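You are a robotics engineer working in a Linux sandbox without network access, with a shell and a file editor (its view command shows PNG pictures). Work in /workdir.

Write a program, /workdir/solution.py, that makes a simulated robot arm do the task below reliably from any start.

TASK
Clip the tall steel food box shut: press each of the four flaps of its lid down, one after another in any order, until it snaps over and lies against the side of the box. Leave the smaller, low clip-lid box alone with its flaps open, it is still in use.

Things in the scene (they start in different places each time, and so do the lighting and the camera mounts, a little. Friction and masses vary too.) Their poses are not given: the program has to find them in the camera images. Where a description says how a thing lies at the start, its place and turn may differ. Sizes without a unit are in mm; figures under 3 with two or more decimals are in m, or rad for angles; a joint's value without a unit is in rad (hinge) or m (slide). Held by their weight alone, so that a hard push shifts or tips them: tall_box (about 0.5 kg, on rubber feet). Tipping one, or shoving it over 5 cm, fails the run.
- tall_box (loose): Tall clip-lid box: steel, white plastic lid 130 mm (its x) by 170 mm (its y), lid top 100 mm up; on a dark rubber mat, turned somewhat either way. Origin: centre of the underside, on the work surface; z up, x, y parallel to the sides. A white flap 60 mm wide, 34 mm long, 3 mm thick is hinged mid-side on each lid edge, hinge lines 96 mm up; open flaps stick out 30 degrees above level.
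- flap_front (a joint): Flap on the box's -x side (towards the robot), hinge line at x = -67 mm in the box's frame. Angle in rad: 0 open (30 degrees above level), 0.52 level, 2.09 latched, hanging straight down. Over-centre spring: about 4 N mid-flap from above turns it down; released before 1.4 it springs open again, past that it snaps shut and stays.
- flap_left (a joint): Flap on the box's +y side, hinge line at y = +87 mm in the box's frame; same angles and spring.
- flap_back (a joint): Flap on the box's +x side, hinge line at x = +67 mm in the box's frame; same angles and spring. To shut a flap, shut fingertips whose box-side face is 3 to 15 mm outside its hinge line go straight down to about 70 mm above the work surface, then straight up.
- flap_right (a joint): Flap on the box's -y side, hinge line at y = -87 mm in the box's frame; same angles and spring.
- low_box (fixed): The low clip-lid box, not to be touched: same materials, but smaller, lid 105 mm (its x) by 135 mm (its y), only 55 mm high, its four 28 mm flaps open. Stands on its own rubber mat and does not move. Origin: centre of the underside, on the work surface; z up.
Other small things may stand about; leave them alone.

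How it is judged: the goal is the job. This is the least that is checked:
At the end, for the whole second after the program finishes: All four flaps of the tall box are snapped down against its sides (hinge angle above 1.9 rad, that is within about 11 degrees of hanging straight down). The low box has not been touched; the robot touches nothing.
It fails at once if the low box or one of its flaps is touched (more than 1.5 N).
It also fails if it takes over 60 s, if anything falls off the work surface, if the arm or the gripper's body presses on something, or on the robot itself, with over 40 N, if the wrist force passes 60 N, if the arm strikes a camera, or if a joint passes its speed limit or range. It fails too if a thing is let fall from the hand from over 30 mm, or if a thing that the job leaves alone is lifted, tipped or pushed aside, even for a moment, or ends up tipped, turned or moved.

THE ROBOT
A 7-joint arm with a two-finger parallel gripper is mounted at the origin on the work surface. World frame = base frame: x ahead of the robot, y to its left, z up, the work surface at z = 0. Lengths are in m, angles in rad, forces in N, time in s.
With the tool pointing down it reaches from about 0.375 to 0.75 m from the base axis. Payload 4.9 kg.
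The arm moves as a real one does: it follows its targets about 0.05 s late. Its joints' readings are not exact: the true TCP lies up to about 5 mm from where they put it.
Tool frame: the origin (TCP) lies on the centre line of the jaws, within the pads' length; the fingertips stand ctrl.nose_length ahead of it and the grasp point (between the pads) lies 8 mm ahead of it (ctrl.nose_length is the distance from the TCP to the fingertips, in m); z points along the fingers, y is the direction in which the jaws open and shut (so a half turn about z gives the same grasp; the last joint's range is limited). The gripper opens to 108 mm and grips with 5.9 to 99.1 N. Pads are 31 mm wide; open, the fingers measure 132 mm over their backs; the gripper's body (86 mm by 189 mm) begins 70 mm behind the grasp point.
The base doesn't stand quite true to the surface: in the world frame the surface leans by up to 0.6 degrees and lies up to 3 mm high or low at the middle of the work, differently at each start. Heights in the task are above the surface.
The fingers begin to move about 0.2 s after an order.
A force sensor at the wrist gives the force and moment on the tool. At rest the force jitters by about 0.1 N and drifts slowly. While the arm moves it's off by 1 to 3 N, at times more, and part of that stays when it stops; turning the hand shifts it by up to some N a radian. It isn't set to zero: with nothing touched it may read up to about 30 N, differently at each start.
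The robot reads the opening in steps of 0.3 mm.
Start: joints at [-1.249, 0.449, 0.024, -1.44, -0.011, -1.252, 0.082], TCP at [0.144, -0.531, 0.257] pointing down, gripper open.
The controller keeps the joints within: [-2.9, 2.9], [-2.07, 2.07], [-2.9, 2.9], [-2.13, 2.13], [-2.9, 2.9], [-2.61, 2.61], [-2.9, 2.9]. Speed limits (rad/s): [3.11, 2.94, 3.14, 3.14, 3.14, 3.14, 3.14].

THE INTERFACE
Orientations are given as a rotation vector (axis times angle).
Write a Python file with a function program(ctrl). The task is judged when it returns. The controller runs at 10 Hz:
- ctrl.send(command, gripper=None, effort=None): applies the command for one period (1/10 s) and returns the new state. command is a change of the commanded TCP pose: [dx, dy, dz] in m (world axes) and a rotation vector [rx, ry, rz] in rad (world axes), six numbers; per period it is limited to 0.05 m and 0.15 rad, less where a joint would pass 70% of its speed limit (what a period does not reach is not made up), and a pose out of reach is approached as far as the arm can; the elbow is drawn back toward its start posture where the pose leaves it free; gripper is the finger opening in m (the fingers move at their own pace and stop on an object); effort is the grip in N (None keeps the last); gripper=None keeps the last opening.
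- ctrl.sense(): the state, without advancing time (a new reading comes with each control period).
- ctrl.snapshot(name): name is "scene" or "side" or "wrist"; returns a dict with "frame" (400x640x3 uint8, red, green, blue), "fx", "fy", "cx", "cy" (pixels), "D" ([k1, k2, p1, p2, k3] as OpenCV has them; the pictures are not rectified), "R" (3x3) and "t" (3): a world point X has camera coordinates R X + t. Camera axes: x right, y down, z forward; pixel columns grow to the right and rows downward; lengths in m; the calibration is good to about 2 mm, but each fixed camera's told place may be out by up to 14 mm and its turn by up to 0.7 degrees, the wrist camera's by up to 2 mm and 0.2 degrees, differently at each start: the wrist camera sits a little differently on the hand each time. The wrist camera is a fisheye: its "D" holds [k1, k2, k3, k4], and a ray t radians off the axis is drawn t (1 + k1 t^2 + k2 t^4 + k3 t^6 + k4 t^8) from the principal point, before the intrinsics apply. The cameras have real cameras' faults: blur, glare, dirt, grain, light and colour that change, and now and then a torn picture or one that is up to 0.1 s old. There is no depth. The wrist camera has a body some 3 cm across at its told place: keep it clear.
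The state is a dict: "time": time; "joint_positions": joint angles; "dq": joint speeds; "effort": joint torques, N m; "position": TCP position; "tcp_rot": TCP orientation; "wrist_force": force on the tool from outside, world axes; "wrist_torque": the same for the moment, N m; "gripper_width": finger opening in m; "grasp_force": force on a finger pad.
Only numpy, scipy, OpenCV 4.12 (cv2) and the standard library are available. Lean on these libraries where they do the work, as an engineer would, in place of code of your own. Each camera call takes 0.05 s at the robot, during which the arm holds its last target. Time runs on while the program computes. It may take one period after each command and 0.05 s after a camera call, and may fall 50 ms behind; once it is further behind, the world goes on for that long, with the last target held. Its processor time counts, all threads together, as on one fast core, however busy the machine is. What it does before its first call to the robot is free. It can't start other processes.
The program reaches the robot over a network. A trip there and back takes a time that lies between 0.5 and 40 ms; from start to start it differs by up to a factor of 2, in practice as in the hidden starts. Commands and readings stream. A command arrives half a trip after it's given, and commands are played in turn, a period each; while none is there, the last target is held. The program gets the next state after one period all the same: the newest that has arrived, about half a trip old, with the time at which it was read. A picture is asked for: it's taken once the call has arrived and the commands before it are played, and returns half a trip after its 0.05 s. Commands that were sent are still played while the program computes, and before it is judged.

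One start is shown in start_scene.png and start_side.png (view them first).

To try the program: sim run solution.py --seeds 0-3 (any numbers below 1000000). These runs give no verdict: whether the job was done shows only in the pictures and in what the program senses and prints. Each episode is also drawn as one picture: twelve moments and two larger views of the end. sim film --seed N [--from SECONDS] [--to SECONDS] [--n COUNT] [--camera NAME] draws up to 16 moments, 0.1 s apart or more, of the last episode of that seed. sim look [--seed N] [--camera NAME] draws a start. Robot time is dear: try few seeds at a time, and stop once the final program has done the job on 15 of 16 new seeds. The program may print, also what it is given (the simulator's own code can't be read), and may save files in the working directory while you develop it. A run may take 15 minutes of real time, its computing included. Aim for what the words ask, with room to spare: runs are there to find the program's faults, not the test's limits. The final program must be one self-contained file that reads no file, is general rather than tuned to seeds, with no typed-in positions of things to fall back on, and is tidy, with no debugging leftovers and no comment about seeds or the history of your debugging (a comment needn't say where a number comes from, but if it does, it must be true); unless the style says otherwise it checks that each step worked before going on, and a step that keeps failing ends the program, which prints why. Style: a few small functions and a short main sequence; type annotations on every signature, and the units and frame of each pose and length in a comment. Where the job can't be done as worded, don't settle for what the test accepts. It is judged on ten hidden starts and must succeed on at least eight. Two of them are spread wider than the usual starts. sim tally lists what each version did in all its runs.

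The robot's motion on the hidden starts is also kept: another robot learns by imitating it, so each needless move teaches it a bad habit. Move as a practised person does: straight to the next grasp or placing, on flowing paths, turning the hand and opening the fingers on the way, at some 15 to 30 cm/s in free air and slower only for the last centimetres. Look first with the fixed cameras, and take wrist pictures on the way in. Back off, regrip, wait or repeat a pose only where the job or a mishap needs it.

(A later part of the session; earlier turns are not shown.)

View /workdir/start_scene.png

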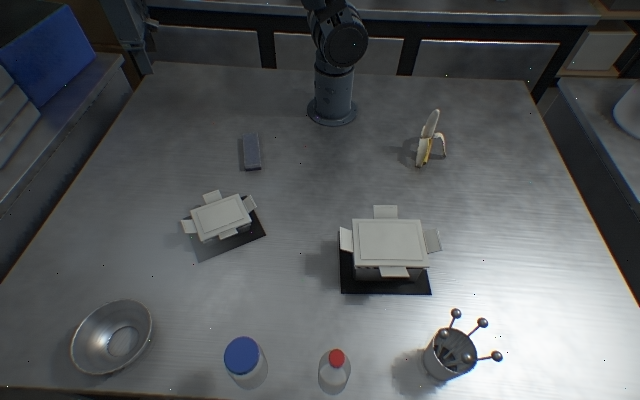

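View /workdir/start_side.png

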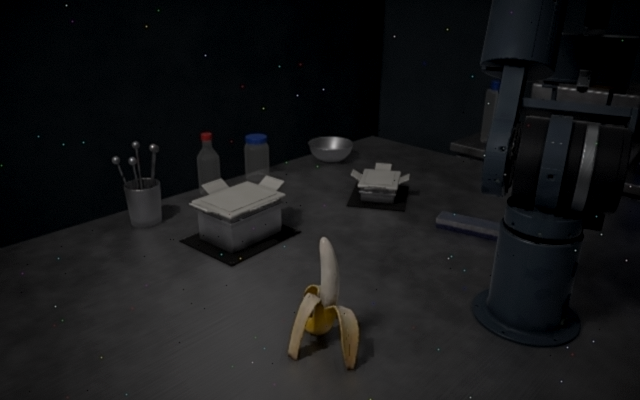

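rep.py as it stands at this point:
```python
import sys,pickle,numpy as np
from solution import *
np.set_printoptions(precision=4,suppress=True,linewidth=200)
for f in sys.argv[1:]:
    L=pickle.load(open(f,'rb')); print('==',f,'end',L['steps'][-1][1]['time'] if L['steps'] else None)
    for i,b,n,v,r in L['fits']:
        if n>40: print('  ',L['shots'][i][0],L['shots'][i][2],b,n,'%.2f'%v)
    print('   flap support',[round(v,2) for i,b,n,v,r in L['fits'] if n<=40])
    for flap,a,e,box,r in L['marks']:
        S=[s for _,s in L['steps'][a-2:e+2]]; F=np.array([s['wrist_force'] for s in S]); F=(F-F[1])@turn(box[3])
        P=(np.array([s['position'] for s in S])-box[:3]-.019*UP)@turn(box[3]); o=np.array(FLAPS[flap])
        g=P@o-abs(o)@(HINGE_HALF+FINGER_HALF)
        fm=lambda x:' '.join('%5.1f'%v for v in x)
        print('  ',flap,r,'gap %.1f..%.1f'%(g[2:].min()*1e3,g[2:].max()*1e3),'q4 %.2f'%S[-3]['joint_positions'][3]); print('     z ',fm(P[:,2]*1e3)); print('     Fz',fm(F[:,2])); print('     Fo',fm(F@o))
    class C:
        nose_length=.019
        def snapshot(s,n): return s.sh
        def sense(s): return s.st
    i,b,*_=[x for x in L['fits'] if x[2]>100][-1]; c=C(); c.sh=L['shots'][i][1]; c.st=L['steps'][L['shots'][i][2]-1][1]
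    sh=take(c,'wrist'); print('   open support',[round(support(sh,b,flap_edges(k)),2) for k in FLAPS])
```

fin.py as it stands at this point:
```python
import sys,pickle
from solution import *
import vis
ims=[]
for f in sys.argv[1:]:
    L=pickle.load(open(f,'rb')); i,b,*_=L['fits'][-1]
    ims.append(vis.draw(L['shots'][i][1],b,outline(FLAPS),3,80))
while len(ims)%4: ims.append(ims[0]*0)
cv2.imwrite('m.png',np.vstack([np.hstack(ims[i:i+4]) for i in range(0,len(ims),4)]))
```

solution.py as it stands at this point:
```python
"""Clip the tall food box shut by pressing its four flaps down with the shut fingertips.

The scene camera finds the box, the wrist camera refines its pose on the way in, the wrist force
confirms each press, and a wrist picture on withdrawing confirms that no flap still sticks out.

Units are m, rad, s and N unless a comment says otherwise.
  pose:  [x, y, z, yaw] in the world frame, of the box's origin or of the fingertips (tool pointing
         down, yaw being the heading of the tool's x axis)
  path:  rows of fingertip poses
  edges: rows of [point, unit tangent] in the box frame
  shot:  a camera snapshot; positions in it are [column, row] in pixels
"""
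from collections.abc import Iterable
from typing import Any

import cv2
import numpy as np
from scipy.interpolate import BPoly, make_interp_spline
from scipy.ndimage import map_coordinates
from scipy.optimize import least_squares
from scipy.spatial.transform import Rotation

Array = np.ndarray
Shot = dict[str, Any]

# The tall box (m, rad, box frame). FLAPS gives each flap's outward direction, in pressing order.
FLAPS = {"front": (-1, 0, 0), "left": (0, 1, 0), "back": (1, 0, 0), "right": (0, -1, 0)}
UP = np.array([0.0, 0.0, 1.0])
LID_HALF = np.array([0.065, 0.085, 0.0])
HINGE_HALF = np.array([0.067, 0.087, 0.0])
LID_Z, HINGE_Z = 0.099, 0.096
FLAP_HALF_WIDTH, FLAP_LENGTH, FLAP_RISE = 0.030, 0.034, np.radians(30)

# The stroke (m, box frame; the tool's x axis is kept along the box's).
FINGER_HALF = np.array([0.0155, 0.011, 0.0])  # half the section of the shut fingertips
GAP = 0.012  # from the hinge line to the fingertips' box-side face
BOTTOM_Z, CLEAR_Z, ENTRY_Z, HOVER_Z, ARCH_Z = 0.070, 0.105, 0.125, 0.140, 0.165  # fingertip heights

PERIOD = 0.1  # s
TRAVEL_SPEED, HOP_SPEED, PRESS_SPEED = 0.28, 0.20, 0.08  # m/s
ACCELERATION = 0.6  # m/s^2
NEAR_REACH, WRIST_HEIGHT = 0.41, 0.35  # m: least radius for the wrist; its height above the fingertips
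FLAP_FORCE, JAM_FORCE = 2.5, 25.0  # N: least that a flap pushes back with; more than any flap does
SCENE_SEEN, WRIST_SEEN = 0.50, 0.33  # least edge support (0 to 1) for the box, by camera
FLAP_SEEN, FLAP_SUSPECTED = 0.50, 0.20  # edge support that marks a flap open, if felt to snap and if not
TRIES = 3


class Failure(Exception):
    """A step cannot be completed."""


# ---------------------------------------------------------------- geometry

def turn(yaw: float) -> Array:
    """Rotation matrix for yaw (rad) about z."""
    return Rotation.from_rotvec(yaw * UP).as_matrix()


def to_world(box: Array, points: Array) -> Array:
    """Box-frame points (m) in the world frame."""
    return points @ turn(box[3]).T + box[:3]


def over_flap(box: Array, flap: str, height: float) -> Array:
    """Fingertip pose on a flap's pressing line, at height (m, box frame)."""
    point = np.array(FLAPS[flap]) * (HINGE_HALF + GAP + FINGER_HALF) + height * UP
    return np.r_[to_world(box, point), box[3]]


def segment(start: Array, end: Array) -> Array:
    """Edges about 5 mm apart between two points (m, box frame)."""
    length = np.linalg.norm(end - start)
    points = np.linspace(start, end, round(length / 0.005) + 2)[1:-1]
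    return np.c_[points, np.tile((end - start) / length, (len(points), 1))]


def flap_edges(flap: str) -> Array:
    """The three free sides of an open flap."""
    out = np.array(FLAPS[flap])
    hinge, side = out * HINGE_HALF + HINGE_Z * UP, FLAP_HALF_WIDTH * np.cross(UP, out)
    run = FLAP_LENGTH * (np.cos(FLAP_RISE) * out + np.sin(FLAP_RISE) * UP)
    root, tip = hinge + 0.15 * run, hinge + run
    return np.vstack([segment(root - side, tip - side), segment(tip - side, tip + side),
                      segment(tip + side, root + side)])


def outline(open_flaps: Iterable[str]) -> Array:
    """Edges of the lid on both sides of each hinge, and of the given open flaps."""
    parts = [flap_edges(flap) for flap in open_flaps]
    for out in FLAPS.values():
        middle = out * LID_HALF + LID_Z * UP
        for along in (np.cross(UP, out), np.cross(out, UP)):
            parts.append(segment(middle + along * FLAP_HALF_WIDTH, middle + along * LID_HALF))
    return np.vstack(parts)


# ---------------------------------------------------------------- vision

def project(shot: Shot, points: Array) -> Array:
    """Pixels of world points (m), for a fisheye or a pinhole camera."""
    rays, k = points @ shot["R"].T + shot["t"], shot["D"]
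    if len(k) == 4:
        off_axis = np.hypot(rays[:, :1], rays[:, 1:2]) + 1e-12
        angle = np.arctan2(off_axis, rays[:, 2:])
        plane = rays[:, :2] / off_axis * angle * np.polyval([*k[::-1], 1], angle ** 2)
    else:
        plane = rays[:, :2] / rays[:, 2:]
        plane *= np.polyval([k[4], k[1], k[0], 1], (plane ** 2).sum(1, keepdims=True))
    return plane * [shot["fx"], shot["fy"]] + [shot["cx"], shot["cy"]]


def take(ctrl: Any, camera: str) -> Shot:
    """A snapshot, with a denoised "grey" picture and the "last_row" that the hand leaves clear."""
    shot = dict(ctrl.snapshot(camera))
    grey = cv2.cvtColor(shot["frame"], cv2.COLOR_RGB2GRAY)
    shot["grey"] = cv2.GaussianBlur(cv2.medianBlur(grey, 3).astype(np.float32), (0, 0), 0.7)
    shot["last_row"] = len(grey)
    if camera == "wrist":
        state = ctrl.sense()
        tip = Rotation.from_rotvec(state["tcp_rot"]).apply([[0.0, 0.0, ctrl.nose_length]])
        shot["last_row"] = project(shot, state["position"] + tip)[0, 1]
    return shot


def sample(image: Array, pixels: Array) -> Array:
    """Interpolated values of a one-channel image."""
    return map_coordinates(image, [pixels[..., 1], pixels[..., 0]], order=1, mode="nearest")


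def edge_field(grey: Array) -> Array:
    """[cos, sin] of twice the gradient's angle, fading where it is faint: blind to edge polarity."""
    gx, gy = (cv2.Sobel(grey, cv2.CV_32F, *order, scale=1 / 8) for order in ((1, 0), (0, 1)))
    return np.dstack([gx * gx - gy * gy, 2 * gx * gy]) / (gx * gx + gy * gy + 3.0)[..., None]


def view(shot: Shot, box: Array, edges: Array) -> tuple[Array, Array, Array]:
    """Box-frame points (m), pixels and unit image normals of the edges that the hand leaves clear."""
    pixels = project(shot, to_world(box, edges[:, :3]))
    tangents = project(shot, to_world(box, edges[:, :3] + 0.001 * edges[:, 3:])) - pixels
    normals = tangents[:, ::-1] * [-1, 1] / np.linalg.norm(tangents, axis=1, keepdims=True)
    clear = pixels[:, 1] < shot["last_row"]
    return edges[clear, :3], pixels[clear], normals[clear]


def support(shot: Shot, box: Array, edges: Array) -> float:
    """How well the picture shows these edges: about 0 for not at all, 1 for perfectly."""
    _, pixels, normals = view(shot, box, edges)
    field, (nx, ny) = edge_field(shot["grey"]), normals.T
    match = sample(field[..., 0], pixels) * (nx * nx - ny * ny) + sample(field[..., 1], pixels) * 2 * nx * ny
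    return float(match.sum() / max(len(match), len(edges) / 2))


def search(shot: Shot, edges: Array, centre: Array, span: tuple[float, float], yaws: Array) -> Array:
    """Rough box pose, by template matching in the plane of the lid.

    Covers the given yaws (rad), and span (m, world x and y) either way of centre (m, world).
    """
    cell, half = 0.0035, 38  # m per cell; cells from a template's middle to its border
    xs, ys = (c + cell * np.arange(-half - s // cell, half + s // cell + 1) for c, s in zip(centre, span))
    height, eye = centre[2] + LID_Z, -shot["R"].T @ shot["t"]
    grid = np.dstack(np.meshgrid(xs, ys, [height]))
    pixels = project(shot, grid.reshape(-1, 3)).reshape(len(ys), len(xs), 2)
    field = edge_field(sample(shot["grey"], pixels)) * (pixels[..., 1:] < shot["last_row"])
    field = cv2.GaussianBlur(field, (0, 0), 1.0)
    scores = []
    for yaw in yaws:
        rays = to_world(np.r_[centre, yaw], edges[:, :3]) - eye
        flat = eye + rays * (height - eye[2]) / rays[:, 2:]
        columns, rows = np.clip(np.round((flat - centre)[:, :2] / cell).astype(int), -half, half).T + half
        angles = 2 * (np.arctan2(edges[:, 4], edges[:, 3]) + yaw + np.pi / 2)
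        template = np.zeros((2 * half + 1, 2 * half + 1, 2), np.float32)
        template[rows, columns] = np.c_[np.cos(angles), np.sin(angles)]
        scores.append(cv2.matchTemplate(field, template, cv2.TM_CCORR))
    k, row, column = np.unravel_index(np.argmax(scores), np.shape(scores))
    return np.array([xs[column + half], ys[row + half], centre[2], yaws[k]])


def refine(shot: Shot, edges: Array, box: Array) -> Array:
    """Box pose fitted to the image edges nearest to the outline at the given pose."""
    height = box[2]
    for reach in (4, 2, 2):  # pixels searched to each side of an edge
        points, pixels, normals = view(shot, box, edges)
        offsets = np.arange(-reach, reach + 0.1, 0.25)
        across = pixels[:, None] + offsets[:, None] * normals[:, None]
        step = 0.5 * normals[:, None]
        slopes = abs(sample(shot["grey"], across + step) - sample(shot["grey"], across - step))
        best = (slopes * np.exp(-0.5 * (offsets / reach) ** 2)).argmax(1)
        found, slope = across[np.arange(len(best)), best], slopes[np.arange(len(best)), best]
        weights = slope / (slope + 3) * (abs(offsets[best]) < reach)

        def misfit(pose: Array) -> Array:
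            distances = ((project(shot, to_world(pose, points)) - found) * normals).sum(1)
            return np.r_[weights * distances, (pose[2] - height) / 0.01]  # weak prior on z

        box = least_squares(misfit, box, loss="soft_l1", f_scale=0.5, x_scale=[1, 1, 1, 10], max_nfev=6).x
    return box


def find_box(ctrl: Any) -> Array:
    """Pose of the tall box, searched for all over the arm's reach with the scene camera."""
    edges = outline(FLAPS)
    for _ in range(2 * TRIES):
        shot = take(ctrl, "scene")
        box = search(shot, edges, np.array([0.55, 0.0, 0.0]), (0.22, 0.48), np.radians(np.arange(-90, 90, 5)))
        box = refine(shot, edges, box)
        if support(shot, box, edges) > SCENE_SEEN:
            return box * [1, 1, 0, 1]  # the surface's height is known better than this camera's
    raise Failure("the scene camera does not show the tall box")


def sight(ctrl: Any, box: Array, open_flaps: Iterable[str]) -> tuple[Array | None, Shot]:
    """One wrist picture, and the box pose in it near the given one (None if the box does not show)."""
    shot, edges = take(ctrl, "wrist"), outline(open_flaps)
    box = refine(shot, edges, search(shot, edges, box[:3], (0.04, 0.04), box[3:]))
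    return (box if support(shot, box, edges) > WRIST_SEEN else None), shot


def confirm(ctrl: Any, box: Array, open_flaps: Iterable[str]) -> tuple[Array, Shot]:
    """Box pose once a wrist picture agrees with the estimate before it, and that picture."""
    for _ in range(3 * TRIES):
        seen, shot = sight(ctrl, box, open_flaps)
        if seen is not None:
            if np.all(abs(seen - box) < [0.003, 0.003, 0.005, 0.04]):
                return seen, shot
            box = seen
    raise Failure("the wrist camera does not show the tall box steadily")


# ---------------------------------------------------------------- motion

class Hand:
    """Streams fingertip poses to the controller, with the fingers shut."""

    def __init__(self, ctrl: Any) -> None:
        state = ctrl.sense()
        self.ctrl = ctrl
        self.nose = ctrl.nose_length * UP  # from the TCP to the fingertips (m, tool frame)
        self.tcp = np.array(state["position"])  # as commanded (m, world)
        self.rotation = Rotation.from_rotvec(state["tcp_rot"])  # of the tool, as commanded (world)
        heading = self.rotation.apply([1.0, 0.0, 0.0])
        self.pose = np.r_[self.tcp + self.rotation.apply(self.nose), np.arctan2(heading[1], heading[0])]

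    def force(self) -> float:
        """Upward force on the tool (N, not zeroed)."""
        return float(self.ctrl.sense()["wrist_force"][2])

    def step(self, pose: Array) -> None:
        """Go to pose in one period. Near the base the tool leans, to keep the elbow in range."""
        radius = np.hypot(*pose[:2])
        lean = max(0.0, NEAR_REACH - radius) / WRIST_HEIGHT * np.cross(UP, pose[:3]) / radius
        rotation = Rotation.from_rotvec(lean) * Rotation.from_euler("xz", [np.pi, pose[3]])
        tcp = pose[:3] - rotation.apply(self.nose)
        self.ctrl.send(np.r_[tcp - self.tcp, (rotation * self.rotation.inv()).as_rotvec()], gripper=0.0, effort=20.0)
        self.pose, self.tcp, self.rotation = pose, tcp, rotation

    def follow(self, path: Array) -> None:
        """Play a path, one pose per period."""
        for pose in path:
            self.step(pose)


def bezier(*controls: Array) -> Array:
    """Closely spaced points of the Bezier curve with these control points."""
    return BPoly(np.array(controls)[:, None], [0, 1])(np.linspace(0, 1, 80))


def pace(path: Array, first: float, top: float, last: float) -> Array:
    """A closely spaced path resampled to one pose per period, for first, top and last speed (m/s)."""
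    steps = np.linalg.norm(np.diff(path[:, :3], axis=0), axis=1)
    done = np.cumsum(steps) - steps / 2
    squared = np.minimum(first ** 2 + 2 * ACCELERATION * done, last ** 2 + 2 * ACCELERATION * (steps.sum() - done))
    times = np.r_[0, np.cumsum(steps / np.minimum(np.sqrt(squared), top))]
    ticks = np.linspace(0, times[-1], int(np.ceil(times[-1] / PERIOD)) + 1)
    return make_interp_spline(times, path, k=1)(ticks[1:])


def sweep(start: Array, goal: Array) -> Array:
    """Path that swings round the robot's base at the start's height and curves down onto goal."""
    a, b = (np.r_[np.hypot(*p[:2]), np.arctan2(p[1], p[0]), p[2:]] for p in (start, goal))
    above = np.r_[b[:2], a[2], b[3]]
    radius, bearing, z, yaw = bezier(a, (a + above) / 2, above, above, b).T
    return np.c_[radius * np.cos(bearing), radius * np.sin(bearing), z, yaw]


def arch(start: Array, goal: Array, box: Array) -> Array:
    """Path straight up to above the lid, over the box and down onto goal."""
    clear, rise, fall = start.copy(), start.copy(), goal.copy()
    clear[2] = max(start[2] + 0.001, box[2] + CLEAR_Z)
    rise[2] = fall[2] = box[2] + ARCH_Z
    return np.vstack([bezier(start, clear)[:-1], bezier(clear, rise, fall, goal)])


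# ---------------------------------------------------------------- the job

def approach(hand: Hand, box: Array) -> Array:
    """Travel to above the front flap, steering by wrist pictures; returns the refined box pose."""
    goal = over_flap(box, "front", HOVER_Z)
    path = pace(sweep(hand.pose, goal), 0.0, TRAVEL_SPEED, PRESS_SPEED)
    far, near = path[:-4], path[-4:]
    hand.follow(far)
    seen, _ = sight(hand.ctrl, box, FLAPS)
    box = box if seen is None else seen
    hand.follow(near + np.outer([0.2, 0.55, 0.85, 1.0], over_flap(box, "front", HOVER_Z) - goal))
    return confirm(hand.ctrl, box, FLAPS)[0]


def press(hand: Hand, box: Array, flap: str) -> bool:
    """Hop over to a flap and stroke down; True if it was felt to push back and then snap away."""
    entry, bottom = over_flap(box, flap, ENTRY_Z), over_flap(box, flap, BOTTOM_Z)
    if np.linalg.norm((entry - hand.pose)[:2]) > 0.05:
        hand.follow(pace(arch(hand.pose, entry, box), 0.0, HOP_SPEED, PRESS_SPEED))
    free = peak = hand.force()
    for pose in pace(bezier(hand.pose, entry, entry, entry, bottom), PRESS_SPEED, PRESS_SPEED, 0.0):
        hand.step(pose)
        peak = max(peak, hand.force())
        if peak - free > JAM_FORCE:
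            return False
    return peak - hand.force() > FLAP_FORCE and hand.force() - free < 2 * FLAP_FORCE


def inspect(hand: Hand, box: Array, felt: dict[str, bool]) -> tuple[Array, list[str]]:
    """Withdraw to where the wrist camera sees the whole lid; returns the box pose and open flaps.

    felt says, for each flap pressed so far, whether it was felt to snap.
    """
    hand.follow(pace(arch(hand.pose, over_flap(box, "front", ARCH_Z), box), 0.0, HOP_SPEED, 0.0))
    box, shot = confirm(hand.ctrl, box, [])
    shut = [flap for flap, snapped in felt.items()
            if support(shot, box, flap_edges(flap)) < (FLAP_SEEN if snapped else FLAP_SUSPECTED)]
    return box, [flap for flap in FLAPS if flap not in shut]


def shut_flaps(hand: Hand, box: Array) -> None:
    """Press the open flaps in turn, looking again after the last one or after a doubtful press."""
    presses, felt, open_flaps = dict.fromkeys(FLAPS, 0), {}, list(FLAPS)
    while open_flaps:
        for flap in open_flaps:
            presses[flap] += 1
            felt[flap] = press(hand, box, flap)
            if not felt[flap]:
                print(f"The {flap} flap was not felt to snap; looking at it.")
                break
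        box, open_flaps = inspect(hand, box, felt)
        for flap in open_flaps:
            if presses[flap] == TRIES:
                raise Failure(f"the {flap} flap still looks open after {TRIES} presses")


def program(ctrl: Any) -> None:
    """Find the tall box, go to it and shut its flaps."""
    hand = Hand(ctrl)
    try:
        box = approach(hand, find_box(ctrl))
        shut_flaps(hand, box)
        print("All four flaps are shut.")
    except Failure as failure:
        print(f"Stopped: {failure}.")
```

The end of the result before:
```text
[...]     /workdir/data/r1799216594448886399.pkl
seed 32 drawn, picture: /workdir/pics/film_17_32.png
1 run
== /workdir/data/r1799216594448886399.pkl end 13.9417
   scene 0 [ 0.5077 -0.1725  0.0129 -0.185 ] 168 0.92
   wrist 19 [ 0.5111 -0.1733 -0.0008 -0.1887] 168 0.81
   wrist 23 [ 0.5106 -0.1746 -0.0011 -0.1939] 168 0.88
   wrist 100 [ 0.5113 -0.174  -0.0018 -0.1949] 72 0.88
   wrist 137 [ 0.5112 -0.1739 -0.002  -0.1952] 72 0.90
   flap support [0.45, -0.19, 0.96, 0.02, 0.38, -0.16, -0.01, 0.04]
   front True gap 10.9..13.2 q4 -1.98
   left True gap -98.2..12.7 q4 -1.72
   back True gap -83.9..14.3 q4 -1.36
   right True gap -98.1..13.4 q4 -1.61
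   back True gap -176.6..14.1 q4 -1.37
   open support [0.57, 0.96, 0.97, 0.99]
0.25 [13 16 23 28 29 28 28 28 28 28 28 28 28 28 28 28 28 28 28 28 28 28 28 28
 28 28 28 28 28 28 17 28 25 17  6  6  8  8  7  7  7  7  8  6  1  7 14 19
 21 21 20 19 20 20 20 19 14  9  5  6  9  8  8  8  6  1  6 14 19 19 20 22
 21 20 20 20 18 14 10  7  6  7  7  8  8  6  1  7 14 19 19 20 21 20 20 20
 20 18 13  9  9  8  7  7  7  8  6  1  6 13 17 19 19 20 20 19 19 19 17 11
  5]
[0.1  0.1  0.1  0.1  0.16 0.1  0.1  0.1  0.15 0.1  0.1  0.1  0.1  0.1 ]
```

```bash
cd /workdir; python3 - <<E
import pickle,vis
from solution import *
L=pickle.load(open('/workdir/data/r1799216594448886399.pkl','rb'))
ims=[]
for i,b,n,v,r in L['fits']:
    if n>40 and i>=2: ims.append(vis.draw(L['shots'][i][1],b,outline(FLAPS),4,80)); print(r)
cv2.imwrite('m.png',np.hstack(ims))
E
```

View /workdir/m.png

```text
222.7000326364886
224.33835072384738
224.5268771405545
```

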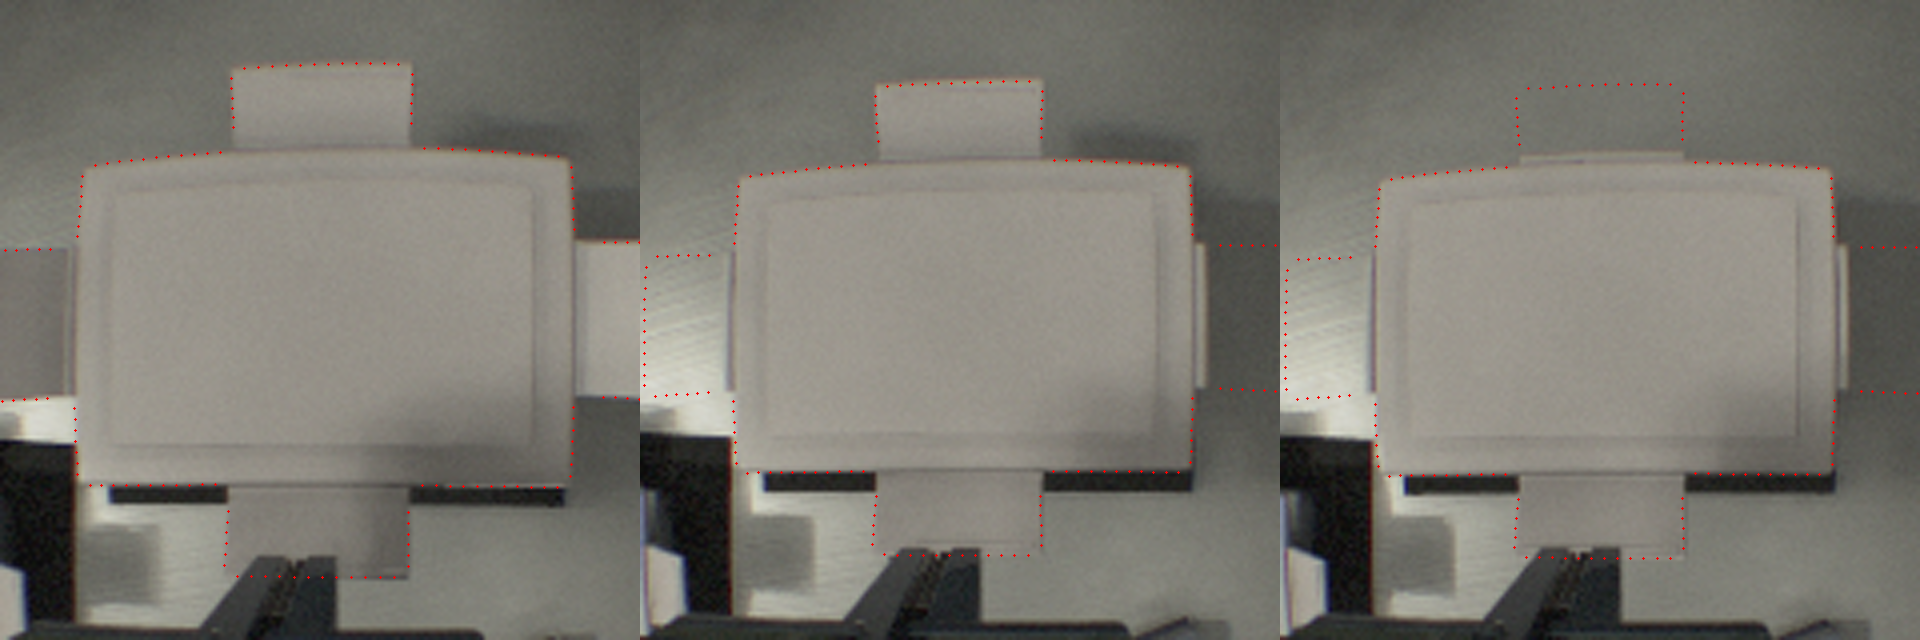

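```bash
cd /workdir; python3 - <<'E'
s=open('solution.py').read()
def rep(a,b):
    global s
    assert s.count(a)==1,a
    s=s.replace(a,b)
rep("FLAP_FORCE, JAM_FORCE = 2.5, 25.0  # N: least that a flap pushes back with; more than any flap does",
"""FLAP_FORCE, JAM_FORCE = 2.5, 25.0  # N: least that a flap pushes back with; more than any flap does
FREE_FORCE = 1.8  # N: most that the reading may have risen by once the flap has let go""")
rep("hand.force() - free < 2 * FLAP_FORCE","hand.force() - free < FREE_FORCE")
rep("FLAP_SUSPECTED = 0.50, 0.20","FLAP_SUSPECTED = 0.35, 0.20")
rep('''    hand.follow(pace(arch(hand.pose, over_flap(box, "front", ARCH_Z), box), 0.0, HOP_SPEED, 0.0))
''','''    hand.follow(pace(arch(hand.pose, np.r_[to_world(box, LOOKOUT), box[3]], box), 0.0, HOP_SPEED, 0.0))
''')
rep("# fingertip heights\n","# fingertip heights\nLOOKOUT = np.array([-0.105, 0.0, ARCH_Z])  # fingertip position at which the fingers hide no flap\n")
open('solution.py','w').write(s)
E
cat solution.py wrap.py > dev.py; (cat dev.py; tail -5 fault.py) > f2.py
sim run f2.py --seeds 32 | tee out.txt; f=$(grep -o '/workdir/data/r.*pkl' out.txt); python3 rep.py $f | grep -v '^     '; python3 fin.py $f
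```

View /workdir/m.png

```text
seed 32: ran (17.06 s)
  peaks (forces smoothed over 0.04 s; joint_speed as a share of its limit): {'wrist_N': 7.34, 'joint_speed': 0.22}
  printed:
    The front flap was not felt to snap; looking at it.
    The left flap was not felt to snap; looking at it.
    All four flaps are shut.
    /workdir/data/r1799216687934122268.pkl
seed 32 drawn, picture: /workdir/pics/film_18_32.png
1 run
== /workdir/data/r1799216687934122268.pkl end 15.7
   scene 0 [ 0.5077 -0.1725  0.0129 -0.185 ] 168 0.92
   wrist 19 [ 0.5111 -0.1733 -0.0008 -0.1887] 168 0.81
   wrist 23 [ 0.5106 -0.1746 -0.0011 -0.1939] 168 0.88
   wrist 36 [ 0.5111 -0.1744 -0.002  -0.1928] 72 0.91
   wrist 79 [ 0.5116 -0.1767 -0.0024 -0.1977] 72 0.90
   wrist 154 [ 0.5117 -0.1769 -0.0019 -0.2001] 72 0.90
   flap support [0.42, -0.22, 0.95, -0.25, -0.21, 0.01, 0.06]
   front False gap 10.9..13.2 q4 -1.98
   front True gap 10.4..21.4 q4 -1.97
   left False gap -98.1..12.8 q4 -1.68
   left True gap -96.3..13.0 q4 -1.69
   back True gap -84.0..14.2 q4 -1.37
   right True gap -98.2..13.5 q4 -1.60
   open support [0.57, 0.96, 0.97, 0.99]
```

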